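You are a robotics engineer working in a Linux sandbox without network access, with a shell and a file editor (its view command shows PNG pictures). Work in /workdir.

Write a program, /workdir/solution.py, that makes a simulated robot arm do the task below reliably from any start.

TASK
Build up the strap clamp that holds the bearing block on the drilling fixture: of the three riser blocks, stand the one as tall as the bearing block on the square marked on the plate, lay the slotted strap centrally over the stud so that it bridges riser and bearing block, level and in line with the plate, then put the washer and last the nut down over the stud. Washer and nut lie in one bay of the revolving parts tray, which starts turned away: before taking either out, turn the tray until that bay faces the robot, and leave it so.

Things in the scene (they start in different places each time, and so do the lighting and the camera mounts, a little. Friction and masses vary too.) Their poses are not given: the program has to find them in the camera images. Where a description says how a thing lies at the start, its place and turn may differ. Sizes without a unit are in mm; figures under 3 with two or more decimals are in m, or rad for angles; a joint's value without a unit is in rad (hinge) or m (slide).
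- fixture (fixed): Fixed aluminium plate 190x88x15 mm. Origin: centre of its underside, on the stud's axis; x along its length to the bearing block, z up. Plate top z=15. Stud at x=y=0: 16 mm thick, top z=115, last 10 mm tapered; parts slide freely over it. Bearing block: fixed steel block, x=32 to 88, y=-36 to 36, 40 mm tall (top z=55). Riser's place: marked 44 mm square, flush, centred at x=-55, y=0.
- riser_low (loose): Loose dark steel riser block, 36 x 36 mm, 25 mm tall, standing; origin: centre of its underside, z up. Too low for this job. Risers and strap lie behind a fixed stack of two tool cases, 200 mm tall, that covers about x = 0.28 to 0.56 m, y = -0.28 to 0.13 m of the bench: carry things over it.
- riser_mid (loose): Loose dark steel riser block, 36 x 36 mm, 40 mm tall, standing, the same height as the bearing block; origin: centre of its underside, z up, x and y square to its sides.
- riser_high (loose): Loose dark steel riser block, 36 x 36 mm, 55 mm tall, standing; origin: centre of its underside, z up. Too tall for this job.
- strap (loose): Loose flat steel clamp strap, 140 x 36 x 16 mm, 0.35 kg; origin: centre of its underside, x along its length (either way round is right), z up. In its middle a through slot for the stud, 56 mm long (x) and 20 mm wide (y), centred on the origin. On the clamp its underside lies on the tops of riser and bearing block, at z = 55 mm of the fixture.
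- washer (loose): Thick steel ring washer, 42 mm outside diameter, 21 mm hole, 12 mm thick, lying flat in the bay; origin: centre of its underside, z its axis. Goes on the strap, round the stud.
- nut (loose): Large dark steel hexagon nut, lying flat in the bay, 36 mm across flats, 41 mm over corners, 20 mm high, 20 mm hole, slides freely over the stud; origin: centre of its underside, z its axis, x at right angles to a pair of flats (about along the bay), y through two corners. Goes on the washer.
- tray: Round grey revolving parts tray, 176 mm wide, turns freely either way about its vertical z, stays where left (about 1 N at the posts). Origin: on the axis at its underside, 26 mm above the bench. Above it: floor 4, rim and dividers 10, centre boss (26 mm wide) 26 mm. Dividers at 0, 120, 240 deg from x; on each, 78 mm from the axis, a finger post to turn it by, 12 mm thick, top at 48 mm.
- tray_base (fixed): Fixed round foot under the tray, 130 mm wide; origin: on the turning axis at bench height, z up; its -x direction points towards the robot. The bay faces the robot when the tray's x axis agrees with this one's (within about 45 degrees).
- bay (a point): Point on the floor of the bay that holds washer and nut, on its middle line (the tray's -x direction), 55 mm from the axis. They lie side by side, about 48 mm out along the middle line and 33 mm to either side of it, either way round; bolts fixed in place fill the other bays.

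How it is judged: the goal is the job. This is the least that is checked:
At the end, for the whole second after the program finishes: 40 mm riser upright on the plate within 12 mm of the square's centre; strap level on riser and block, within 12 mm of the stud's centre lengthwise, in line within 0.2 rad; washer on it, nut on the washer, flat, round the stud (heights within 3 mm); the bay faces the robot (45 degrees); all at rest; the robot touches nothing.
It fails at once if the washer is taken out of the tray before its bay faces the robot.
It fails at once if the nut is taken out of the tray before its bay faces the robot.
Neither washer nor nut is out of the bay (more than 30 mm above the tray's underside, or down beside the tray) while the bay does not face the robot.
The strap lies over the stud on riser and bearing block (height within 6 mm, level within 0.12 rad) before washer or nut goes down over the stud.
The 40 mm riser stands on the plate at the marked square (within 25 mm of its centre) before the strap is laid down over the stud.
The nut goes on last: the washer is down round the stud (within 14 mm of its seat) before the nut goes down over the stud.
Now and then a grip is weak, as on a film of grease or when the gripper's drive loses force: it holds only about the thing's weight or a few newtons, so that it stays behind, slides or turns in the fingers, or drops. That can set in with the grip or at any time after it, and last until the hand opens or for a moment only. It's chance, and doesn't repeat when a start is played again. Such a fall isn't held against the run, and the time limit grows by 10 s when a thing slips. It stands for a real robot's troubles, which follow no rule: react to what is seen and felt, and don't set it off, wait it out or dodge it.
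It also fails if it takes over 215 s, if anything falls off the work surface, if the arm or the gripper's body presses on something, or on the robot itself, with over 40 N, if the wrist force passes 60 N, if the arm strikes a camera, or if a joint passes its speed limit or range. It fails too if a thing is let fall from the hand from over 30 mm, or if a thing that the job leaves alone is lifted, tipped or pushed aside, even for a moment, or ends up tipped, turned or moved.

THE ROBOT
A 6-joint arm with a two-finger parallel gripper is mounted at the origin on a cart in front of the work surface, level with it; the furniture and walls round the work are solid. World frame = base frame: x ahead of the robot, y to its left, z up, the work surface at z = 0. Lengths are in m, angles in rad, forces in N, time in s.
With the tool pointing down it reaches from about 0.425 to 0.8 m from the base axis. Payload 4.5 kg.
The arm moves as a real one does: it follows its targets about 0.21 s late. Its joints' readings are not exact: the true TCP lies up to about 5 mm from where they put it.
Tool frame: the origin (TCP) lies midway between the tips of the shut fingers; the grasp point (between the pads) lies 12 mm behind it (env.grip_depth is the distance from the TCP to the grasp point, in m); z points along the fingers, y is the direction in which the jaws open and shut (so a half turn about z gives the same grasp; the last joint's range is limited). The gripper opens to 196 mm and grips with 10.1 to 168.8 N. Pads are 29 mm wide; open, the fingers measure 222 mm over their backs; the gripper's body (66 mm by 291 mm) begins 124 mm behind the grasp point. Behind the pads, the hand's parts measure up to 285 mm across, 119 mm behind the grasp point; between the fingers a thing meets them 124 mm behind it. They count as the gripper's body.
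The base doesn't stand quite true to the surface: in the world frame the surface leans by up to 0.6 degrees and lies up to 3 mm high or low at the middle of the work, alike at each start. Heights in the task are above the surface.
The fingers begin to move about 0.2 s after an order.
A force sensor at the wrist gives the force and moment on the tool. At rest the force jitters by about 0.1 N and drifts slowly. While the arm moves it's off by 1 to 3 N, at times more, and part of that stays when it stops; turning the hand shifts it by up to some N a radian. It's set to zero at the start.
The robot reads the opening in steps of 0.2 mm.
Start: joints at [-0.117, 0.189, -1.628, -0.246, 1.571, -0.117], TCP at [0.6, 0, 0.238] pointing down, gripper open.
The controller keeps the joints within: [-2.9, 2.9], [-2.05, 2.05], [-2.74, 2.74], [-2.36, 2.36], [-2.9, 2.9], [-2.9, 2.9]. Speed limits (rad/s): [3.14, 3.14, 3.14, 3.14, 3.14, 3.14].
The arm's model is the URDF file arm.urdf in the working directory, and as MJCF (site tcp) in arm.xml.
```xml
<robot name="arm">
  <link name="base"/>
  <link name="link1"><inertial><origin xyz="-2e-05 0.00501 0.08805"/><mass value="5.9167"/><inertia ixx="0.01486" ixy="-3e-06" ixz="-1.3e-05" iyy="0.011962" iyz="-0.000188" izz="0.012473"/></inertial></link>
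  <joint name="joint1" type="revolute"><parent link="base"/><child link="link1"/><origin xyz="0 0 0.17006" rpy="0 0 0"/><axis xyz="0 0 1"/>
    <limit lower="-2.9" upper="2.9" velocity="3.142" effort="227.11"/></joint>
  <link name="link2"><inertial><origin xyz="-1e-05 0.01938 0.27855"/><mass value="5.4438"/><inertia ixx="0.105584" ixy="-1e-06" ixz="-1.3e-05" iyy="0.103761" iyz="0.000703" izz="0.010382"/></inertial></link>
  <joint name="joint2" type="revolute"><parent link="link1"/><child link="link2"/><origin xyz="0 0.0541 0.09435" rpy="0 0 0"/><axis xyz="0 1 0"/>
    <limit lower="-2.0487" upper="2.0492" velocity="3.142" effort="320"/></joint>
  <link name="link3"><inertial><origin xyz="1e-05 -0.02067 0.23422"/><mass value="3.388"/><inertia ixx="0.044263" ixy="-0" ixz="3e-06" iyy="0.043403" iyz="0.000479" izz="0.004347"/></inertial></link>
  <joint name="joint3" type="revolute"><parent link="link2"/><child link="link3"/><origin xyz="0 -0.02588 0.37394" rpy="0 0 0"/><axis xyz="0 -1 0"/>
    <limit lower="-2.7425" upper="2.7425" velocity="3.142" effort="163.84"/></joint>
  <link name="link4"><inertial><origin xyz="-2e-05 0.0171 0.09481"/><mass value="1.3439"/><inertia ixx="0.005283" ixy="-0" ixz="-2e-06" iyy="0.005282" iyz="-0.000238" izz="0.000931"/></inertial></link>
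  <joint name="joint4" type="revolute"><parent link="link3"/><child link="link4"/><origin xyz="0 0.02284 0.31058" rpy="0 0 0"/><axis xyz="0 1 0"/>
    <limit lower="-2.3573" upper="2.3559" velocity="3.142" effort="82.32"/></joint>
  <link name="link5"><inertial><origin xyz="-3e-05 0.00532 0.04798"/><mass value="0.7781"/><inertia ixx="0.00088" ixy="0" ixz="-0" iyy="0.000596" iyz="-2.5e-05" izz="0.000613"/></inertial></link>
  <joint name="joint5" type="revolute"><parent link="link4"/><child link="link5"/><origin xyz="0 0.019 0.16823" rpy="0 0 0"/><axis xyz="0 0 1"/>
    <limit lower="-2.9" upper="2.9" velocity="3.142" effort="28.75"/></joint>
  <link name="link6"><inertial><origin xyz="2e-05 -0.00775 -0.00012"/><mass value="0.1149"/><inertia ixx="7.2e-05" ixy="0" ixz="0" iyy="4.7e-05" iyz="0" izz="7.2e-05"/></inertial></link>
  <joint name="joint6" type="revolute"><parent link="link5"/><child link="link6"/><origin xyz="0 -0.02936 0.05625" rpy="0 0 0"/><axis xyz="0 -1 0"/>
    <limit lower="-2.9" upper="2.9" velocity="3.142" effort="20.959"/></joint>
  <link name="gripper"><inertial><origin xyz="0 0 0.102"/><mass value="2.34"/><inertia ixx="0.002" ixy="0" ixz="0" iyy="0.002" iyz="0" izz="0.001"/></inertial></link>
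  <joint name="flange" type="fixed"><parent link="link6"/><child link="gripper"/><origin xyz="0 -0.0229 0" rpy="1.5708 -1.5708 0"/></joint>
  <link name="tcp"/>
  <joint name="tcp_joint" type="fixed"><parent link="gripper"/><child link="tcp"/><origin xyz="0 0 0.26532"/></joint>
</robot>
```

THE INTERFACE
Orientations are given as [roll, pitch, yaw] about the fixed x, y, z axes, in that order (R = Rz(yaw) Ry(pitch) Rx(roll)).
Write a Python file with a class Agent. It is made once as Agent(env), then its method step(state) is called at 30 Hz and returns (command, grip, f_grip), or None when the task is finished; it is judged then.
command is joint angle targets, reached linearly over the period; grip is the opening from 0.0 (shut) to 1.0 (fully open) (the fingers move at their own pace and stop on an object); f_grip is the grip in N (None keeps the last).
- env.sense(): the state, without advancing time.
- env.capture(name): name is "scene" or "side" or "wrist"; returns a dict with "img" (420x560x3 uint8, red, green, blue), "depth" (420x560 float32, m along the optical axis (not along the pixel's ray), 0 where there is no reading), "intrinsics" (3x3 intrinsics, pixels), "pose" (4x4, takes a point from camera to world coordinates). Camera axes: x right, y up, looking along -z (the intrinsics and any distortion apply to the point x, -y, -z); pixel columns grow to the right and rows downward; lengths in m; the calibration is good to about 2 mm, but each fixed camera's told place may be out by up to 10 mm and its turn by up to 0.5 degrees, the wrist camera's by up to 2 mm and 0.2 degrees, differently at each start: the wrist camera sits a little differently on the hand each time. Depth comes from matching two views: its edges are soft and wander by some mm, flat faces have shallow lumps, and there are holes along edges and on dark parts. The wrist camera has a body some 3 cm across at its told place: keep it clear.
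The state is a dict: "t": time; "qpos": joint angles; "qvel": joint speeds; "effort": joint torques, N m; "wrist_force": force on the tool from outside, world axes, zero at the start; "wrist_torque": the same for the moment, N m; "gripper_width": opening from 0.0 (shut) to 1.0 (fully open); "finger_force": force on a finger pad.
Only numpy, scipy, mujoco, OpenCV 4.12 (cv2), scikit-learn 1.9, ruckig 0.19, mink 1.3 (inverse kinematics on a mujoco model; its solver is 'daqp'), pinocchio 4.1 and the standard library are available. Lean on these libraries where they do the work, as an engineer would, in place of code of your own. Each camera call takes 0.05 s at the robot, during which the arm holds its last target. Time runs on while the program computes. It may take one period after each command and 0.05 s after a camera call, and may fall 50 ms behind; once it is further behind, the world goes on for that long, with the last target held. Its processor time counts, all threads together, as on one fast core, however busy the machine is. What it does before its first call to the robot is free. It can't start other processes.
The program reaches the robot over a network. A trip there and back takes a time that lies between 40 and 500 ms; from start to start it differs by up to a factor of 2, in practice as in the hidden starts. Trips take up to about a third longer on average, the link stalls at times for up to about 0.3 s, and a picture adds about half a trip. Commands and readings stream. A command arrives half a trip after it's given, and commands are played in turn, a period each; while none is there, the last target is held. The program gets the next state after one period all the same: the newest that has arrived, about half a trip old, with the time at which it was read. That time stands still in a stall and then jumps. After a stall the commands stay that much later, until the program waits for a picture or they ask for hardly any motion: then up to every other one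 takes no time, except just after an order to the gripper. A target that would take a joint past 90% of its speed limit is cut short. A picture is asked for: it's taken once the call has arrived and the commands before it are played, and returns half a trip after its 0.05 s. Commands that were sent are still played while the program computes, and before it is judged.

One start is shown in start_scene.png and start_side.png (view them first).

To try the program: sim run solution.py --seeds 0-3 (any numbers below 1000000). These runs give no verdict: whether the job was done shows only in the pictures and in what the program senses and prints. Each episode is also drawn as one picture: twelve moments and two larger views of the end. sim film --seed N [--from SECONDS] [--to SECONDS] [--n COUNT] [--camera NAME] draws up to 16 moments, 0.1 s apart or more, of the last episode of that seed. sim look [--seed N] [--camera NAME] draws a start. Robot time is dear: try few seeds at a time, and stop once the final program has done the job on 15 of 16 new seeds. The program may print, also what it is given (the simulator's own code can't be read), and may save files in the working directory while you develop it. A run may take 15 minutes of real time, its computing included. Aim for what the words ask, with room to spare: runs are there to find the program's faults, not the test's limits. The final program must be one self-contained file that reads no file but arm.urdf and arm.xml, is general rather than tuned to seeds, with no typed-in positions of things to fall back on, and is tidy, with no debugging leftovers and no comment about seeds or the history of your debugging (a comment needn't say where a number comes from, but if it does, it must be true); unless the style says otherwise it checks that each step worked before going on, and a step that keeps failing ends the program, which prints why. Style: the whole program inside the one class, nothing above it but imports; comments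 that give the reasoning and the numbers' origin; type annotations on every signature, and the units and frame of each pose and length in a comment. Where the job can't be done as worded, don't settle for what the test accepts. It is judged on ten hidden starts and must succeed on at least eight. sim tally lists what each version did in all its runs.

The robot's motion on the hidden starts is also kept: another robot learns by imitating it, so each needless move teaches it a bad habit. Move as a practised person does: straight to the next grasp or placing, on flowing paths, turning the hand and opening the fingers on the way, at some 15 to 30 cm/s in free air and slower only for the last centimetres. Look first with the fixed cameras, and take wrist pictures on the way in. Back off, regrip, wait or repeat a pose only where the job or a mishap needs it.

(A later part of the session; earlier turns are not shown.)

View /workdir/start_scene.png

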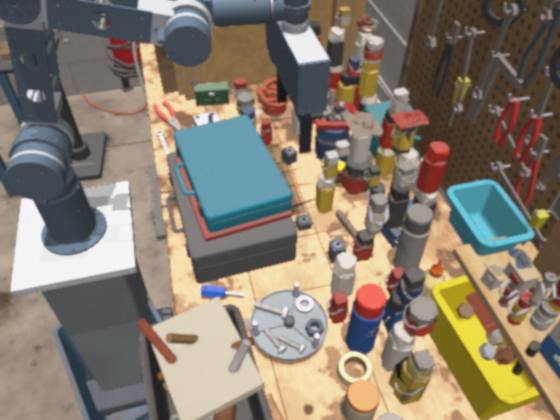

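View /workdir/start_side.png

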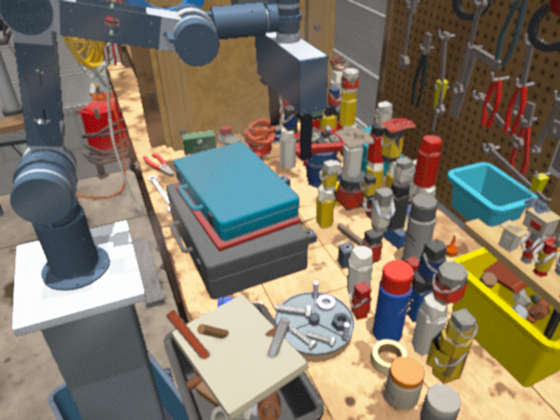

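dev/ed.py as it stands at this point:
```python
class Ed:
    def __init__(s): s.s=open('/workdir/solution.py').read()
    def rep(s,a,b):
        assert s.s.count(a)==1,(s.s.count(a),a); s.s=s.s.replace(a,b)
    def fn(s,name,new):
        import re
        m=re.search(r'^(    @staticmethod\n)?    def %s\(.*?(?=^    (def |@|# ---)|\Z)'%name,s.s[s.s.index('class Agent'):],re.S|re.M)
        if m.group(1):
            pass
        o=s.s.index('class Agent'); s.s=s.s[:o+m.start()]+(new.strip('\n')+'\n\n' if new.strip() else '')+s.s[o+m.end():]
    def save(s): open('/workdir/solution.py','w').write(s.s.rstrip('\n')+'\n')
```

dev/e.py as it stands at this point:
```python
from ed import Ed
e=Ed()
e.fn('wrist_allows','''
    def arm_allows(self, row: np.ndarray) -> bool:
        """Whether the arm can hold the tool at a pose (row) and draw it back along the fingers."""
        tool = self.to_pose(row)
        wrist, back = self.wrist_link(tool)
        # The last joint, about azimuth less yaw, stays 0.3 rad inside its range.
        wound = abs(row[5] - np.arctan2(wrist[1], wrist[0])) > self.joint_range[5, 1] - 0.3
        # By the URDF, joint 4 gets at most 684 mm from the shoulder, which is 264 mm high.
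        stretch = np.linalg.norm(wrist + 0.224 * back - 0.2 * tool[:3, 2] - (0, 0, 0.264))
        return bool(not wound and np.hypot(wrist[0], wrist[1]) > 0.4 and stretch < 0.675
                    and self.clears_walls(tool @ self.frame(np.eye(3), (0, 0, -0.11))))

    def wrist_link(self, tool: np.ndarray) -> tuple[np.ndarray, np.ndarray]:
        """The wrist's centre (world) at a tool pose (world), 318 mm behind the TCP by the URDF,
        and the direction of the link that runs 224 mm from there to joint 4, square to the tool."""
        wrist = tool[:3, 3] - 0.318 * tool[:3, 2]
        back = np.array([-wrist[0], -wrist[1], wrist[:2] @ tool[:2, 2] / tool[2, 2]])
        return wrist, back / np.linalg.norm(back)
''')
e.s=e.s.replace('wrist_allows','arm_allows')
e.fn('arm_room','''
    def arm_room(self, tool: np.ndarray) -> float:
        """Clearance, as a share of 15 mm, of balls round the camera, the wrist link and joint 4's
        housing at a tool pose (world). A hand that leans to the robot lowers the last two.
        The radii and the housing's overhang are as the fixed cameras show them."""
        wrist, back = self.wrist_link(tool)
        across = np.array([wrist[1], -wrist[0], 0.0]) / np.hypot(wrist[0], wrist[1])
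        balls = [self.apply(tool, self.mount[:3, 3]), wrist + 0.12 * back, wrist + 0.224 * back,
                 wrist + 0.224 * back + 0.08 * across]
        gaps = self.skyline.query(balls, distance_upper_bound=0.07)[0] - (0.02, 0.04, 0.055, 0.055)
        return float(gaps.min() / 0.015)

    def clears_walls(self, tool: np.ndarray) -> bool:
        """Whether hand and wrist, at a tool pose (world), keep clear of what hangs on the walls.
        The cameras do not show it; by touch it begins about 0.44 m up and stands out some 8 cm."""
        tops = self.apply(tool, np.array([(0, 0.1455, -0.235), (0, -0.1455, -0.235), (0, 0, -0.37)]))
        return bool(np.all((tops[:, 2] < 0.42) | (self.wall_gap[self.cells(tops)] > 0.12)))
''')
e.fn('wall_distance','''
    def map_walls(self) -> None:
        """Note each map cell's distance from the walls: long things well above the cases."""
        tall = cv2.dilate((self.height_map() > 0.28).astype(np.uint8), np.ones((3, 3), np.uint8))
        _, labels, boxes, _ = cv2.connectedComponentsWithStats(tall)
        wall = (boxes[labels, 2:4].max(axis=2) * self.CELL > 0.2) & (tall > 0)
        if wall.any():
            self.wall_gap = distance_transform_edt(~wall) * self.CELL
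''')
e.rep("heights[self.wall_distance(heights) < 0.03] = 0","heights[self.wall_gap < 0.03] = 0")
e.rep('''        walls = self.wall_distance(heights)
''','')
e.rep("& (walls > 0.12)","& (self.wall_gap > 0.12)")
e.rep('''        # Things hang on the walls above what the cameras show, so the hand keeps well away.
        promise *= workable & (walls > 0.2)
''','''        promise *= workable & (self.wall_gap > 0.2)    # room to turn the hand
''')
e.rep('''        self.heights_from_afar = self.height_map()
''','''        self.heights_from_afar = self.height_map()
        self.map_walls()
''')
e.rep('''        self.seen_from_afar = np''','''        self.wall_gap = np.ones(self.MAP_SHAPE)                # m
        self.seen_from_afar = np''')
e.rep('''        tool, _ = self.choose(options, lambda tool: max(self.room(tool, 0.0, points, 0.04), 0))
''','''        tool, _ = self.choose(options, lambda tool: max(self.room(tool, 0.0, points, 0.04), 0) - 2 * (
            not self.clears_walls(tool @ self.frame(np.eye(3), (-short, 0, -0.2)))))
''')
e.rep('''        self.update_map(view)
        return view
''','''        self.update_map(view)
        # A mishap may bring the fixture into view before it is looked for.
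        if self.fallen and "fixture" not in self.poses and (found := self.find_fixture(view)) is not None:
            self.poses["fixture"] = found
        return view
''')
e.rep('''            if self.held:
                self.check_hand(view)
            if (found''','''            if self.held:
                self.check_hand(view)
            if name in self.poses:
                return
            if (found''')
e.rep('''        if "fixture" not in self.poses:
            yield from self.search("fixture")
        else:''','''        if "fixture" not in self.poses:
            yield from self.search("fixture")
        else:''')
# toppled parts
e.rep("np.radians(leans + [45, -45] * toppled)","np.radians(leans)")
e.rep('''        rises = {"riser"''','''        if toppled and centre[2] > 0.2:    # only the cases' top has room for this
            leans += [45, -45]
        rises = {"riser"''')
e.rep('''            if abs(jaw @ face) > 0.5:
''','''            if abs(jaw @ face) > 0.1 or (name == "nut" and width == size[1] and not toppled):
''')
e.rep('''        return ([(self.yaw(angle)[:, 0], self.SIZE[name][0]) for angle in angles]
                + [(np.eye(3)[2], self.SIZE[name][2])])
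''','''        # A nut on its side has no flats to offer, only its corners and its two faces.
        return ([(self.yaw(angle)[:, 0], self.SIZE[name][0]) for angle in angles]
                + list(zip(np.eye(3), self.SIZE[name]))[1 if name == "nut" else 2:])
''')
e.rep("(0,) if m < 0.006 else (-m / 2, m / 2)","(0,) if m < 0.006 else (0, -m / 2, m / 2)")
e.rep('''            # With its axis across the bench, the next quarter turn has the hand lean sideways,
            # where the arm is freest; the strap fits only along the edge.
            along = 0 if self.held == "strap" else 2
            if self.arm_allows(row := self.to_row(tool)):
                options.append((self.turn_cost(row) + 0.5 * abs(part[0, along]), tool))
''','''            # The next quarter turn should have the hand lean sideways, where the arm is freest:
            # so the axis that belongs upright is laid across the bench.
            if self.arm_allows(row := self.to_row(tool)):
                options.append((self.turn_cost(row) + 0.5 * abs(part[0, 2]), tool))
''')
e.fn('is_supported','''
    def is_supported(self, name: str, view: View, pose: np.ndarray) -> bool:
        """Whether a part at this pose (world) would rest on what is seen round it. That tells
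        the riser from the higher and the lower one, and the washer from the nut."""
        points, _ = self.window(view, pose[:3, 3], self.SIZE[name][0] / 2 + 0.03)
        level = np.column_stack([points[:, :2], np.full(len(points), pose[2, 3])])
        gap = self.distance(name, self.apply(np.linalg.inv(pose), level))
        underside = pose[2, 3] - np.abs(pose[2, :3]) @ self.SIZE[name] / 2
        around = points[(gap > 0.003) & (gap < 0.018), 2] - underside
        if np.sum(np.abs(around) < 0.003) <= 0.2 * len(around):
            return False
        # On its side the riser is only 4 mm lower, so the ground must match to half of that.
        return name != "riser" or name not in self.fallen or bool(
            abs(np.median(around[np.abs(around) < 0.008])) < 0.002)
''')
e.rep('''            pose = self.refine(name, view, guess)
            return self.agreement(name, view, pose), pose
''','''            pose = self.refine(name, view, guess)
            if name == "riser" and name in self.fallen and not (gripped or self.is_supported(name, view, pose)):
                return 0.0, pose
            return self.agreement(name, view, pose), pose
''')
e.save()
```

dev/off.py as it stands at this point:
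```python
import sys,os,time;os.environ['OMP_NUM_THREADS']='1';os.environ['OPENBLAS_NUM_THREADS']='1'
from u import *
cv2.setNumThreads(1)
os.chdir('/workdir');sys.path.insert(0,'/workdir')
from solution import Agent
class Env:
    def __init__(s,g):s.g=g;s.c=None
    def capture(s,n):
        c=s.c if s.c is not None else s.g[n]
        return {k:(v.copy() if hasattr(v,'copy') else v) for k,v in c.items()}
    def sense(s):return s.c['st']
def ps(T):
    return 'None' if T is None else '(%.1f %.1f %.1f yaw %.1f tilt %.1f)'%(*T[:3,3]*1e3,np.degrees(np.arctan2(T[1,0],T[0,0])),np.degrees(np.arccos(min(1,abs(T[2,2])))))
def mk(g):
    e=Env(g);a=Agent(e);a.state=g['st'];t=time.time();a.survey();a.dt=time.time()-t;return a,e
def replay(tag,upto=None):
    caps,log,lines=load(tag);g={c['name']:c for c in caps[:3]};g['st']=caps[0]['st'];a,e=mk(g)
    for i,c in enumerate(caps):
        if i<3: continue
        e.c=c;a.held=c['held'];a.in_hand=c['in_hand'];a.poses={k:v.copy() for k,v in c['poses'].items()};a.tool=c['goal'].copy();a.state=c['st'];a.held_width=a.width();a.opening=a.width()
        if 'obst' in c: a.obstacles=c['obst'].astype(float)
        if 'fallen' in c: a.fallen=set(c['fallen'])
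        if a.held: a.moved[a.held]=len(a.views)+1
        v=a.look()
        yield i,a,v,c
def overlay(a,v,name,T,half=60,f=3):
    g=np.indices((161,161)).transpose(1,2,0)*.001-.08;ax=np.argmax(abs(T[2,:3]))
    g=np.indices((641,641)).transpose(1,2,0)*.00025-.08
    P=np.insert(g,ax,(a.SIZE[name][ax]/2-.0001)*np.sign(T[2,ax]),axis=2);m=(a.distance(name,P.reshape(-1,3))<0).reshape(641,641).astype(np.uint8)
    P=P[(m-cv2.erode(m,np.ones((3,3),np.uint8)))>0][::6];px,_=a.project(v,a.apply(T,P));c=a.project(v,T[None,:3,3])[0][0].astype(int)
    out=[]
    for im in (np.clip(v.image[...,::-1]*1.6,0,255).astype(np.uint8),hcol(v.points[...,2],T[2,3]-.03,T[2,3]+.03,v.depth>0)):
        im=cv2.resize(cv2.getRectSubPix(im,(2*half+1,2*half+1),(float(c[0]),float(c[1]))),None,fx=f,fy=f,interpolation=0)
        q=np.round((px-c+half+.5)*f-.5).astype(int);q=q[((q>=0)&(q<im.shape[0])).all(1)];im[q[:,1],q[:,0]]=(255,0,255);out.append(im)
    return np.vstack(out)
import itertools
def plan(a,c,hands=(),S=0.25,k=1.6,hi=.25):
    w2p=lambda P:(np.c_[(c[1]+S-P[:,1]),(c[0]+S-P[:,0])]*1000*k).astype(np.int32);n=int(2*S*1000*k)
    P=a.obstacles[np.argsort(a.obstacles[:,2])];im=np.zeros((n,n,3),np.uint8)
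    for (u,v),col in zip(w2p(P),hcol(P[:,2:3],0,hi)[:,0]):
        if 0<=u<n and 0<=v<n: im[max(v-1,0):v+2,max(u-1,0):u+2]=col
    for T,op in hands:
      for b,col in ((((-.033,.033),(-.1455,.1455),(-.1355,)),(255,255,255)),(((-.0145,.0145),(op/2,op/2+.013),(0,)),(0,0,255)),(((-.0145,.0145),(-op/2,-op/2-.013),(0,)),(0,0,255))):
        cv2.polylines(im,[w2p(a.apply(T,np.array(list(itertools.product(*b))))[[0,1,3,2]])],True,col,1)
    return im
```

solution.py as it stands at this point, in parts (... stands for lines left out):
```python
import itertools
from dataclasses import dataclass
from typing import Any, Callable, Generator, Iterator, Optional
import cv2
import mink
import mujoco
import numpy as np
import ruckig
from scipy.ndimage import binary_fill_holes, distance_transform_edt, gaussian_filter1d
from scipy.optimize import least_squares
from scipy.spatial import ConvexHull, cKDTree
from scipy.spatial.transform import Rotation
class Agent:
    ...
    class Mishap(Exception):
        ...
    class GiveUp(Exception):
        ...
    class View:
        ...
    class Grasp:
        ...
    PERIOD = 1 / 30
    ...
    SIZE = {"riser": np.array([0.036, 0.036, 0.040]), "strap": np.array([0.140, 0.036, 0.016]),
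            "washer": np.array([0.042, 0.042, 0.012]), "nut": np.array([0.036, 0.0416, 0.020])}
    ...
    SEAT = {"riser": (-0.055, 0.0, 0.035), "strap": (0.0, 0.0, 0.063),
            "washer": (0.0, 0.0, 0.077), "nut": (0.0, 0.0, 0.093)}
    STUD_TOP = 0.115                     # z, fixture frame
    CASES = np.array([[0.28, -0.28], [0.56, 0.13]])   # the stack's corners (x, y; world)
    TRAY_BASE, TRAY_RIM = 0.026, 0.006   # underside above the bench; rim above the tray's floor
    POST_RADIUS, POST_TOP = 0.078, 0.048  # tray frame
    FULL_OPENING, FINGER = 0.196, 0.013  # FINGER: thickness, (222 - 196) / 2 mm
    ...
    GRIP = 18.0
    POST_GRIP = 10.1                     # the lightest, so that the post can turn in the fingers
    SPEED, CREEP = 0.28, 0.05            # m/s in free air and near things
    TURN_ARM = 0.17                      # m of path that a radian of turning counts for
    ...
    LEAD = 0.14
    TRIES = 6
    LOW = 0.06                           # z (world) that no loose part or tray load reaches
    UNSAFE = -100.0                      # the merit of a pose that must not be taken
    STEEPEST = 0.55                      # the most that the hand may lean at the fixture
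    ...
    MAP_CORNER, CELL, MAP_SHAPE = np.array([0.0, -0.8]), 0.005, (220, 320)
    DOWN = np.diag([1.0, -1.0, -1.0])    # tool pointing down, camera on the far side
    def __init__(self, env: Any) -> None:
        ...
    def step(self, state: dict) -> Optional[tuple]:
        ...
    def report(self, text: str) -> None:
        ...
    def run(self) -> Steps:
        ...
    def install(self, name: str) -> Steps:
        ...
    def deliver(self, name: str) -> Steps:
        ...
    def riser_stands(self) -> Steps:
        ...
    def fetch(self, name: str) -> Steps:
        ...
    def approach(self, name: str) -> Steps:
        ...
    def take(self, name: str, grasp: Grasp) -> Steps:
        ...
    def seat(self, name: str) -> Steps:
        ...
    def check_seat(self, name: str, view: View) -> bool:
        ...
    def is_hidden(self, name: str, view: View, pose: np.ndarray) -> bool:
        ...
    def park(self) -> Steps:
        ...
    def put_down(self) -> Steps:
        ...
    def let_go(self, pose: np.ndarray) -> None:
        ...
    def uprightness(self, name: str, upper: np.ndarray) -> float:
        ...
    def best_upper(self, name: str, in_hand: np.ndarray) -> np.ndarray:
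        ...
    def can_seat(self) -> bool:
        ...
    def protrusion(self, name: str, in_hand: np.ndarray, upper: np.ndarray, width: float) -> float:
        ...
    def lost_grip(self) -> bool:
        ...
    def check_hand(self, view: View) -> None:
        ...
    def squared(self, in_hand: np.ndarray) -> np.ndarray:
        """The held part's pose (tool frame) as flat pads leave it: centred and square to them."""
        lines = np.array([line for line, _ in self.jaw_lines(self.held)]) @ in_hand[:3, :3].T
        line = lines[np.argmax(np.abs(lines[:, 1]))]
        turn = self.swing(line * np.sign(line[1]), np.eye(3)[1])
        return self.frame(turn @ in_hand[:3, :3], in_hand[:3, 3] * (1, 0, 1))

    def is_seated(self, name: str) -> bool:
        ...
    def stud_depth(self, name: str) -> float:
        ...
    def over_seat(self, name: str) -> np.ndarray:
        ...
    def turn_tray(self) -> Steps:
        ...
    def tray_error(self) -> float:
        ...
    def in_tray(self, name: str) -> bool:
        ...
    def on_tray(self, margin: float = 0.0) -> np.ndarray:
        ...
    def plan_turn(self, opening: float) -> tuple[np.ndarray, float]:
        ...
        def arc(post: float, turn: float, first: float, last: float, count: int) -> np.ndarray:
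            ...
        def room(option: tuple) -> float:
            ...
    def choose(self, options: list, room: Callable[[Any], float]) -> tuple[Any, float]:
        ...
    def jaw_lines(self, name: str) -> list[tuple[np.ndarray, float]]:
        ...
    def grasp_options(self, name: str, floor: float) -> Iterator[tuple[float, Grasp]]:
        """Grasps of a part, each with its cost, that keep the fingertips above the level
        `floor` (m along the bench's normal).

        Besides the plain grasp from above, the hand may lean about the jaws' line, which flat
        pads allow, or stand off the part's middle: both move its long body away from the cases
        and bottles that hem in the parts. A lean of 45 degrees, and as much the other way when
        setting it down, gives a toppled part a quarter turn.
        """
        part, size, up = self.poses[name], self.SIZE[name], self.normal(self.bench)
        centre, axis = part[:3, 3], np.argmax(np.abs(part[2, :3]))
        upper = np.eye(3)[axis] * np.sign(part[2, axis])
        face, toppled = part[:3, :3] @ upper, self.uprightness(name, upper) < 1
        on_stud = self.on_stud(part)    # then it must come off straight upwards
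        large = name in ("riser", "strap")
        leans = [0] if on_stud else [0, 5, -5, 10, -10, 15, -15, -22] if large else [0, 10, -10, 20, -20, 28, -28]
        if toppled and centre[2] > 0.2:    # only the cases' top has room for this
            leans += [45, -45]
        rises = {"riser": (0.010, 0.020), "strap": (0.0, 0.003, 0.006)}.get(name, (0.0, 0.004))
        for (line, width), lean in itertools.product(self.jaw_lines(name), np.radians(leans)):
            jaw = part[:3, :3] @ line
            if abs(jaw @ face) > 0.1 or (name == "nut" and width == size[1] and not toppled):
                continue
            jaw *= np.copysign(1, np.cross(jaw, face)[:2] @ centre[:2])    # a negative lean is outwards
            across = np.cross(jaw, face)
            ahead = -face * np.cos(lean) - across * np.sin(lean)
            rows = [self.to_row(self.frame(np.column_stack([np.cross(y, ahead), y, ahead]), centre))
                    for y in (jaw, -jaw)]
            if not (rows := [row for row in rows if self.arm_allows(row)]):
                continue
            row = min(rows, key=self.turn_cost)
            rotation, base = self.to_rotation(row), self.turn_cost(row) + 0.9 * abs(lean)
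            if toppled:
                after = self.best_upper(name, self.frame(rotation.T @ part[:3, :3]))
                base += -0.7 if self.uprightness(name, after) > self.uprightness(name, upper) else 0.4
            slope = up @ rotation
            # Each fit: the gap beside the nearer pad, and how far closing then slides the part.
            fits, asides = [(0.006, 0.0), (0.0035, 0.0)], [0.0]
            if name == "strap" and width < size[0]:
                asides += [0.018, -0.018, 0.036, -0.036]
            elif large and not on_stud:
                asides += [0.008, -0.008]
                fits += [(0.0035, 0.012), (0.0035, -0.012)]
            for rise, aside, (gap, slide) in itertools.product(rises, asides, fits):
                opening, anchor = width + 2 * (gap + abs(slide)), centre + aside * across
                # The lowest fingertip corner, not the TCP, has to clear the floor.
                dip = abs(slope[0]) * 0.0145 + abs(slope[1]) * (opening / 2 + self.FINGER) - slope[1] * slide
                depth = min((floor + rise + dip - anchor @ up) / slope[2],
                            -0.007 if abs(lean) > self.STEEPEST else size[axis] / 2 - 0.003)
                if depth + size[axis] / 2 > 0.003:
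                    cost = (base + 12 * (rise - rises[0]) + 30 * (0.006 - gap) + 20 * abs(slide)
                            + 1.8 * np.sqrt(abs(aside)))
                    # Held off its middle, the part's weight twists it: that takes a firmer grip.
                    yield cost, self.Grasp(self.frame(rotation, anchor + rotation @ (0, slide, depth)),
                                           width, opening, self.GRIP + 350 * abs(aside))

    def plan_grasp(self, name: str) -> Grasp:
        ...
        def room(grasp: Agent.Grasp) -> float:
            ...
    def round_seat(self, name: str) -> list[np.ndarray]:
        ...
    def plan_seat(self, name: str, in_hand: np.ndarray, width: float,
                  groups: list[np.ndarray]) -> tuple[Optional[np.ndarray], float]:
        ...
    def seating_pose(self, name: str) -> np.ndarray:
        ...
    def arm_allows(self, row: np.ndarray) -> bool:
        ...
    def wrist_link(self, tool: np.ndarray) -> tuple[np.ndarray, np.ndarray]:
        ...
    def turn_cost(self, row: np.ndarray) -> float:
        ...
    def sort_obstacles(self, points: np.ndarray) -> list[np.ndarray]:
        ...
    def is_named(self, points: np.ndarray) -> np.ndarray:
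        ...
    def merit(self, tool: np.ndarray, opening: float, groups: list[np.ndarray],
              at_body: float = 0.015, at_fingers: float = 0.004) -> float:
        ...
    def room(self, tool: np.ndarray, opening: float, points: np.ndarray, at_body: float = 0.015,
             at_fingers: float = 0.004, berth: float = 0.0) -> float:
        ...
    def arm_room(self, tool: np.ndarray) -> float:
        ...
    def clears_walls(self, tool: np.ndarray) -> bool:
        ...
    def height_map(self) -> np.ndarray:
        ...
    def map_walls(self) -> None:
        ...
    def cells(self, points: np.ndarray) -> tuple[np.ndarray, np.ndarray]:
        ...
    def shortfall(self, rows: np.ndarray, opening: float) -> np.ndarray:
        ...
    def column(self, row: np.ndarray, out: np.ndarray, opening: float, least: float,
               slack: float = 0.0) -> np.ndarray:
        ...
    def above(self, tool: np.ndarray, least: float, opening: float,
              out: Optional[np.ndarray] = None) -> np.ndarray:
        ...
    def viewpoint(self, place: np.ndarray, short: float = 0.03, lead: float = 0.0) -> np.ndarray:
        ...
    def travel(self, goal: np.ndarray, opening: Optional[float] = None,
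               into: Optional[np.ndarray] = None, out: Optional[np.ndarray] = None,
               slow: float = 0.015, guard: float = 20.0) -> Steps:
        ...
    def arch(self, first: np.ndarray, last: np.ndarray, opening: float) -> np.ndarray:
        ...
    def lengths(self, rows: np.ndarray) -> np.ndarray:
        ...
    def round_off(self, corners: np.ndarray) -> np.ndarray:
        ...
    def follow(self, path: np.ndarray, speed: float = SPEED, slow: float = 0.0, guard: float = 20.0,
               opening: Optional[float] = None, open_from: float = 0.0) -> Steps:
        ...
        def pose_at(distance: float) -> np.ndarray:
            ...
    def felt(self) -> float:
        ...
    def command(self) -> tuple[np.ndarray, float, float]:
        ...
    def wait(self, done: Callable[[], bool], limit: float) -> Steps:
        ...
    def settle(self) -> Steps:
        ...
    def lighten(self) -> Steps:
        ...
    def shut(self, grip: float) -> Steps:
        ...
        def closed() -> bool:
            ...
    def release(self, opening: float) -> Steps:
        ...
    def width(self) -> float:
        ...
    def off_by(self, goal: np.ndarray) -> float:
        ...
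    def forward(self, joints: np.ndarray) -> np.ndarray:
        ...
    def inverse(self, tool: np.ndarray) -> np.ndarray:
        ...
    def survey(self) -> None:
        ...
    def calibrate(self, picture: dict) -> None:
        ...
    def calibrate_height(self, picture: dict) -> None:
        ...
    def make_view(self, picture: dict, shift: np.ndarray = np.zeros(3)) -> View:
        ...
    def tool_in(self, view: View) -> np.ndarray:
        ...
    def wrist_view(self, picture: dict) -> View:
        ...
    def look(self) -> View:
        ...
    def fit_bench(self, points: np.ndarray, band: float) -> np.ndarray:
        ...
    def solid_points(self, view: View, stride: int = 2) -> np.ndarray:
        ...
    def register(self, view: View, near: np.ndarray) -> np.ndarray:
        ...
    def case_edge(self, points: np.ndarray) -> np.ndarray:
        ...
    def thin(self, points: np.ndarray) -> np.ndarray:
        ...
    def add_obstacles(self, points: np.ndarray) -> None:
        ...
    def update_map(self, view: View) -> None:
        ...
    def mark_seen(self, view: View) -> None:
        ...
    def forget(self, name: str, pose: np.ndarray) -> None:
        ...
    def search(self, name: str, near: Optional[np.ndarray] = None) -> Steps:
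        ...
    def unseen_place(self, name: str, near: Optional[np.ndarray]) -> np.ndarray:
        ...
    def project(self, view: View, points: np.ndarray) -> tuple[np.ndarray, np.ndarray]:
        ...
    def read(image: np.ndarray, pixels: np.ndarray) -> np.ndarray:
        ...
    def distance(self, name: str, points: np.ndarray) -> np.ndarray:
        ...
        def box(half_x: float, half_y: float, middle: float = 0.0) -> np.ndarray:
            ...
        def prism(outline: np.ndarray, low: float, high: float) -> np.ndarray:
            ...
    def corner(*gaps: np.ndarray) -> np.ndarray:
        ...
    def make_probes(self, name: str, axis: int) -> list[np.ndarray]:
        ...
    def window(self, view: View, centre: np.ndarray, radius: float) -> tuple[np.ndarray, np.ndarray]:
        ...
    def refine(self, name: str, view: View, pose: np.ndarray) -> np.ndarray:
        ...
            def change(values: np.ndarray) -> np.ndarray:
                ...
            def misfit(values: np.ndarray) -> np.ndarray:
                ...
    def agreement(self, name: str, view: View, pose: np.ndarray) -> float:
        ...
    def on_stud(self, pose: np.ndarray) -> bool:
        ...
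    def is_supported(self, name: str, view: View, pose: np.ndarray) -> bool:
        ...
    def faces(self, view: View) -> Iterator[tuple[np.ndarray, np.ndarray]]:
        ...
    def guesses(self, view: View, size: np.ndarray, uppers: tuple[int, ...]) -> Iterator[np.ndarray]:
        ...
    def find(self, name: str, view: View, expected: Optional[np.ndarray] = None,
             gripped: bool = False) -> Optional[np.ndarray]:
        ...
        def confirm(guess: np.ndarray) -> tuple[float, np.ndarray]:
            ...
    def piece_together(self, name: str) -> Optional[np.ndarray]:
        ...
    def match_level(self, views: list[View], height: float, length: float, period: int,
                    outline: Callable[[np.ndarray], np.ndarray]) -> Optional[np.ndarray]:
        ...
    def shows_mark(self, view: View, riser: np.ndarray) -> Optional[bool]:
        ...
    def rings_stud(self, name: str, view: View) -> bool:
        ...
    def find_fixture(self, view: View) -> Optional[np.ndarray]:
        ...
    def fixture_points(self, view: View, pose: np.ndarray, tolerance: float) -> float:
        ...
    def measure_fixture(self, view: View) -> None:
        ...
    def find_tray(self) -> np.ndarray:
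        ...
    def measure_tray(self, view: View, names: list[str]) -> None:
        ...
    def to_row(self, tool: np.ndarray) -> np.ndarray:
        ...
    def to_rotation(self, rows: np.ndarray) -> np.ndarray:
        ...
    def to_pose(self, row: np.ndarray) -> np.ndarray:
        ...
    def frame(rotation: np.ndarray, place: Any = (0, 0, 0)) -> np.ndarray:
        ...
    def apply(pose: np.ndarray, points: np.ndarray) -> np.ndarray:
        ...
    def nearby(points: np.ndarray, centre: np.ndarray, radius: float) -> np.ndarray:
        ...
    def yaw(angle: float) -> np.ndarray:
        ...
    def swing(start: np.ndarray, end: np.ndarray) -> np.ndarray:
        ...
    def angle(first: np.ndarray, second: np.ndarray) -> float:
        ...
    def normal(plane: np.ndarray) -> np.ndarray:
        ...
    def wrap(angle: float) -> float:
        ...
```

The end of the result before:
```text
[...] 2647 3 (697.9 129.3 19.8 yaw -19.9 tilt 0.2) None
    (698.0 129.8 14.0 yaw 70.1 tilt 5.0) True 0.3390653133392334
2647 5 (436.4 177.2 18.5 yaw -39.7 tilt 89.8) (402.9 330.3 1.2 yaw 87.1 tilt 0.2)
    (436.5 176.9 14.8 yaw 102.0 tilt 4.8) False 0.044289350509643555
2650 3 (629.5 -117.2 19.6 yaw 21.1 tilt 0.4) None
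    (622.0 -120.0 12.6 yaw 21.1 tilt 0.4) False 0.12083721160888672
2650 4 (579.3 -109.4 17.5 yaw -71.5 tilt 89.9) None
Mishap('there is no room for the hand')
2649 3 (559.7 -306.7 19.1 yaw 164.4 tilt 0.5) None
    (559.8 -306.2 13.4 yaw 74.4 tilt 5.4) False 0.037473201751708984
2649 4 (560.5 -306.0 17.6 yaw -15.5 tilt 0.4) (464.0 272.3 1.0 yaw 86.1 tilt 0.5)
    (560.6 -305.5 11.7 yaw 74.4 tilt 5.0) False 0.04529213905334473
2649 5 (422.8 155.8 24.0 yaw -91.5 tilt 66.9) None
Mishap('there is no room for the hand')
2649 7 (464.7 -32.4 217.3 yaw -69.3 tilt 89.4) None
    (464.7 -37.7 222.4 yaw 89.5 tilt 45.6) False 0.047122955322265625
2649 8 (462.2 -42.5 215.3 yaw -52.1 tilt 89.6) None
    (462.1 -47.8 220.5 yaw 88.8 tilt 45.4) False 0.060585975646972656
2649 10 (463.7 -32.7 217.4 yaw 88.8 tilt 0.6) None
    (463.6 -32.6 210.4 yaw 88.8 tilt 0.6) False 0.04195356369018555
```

```bash
cd /workdir/dev; cat > e.py <<'E'
from ed import Ed
e=Ed()
e.fn('jaw_lines','''
    def jaw_lines(self, name: str, corners: bool) -> list[tuple[np.ndarray, float, float]]:
        """Directions (part frame) along which the part can be gripped, each with its width (m)
        and cost. A part that has fallen awkwardly may have to be taken across its corners."""
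        size = self.SIZE[name]
        if name in ("riser", "strap"):
            spans = list(np.diag(size))
        else:
            angles = np.radians(np.arange(0, 180, 15 if name == "washer" else 60))
            spans = [self.yaw(angle)[:, 0] * size[0] for angle in angles] + [size * (0, 0, 1)]
        diagonals = {"riser": [(1, 1, 0), (1, -1, 0), (1, 0, 1), (1, 0, -1), (0, 1, 1), (0, 1, -1)],
                     "nut": [(0, 1, 0)]}.get(name, []) if corners else []
        spans = [(span, 0.0) for span in spans] + [(size * each, 0.6) for each in diagonals]
        return [(span / np.linalg.norm(span), float(np.linalg.norm(span)), cost) for span, cost in spans]
''')
e.rep('''        lines = np.array([line for line, _ in self.jaw_lines(self.held)]) @ in_hand[:3, :3].T
''','''        lines = np.array([each[0] for each in self.jaw_lines(self.held, True)]) @ in_hand[:3, :3].T
''')
e.rep('''        if toppled and centre[2] > 0.2:    # only the cases' top has room for this
            leans += [45, -45]
''','''        if toppled:
            leans += [45, -45]
''')
e.rep("for (line, width), lean in itertools.product(self.jaw_lines(name), np.radians(leans)):","lines = self.jaw_lines(name, corners=name in self.fallen)\n        for (line, width, awkward), lean in itertools.product(lines, np.radians(leans)):")
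e.rep(''' or (name == "nut" and width == size[1] and not toppled):''',':')
e.rep("self.turn_cost(row) + 0.9 * abs(lean)","self.turn_cost(row) + 0.9 * abs(lean) + awkward")
e.rep("            elif large and not on_stud:","            elif large and not (on_stud or awkward):")
e.rep("np.uint8), np.ones((3, 3), np.uint8))\n        _, labels, boxes, _ = cv2.connectedComponentsWithStats(tall)\n        wall = (boxes[labels, 2:4].max(axis=2) * self.CELL > 0.2) & (tall > 0)",
"np.uint8), np.ones((3, 3), np.uint8))\n        _, labels, boxes, _ = cv2.connectedComponentsWithStats(tall)\n        wall = (boxes[labels, 2:4].max(axis=2) * self.CELL > 0.2) & (tall > 0)")
e.save()
E
python e.py; sed -i "s/if 'fallen' in c: a.fallen=set(c\['fallen'\])/if 'fallen' in c: a.fallen=set(c['fallen']);a.moved.update({n:len(a.views) for n in a.fallen})/" off.py
cat > t18.py <<'E'
from off import *
ims=[]
for g in starts()[:6]:
    a,e=mk(g);h=a.heights_from_afar;ims.append(np.dstack([h>.22,h>.25,h>.28])[::-1,::-1].astype(np.uint8)*255)
cv2.imwrite('dev/a.png',cv2.resize(np.vstack([np.hstack(ims[:3]),np.hstack(ims[3:])]),None,fx=1.6,fy=1.6,interpolation=0))
E
python t18.py
```

View /workdir/dev/a.png

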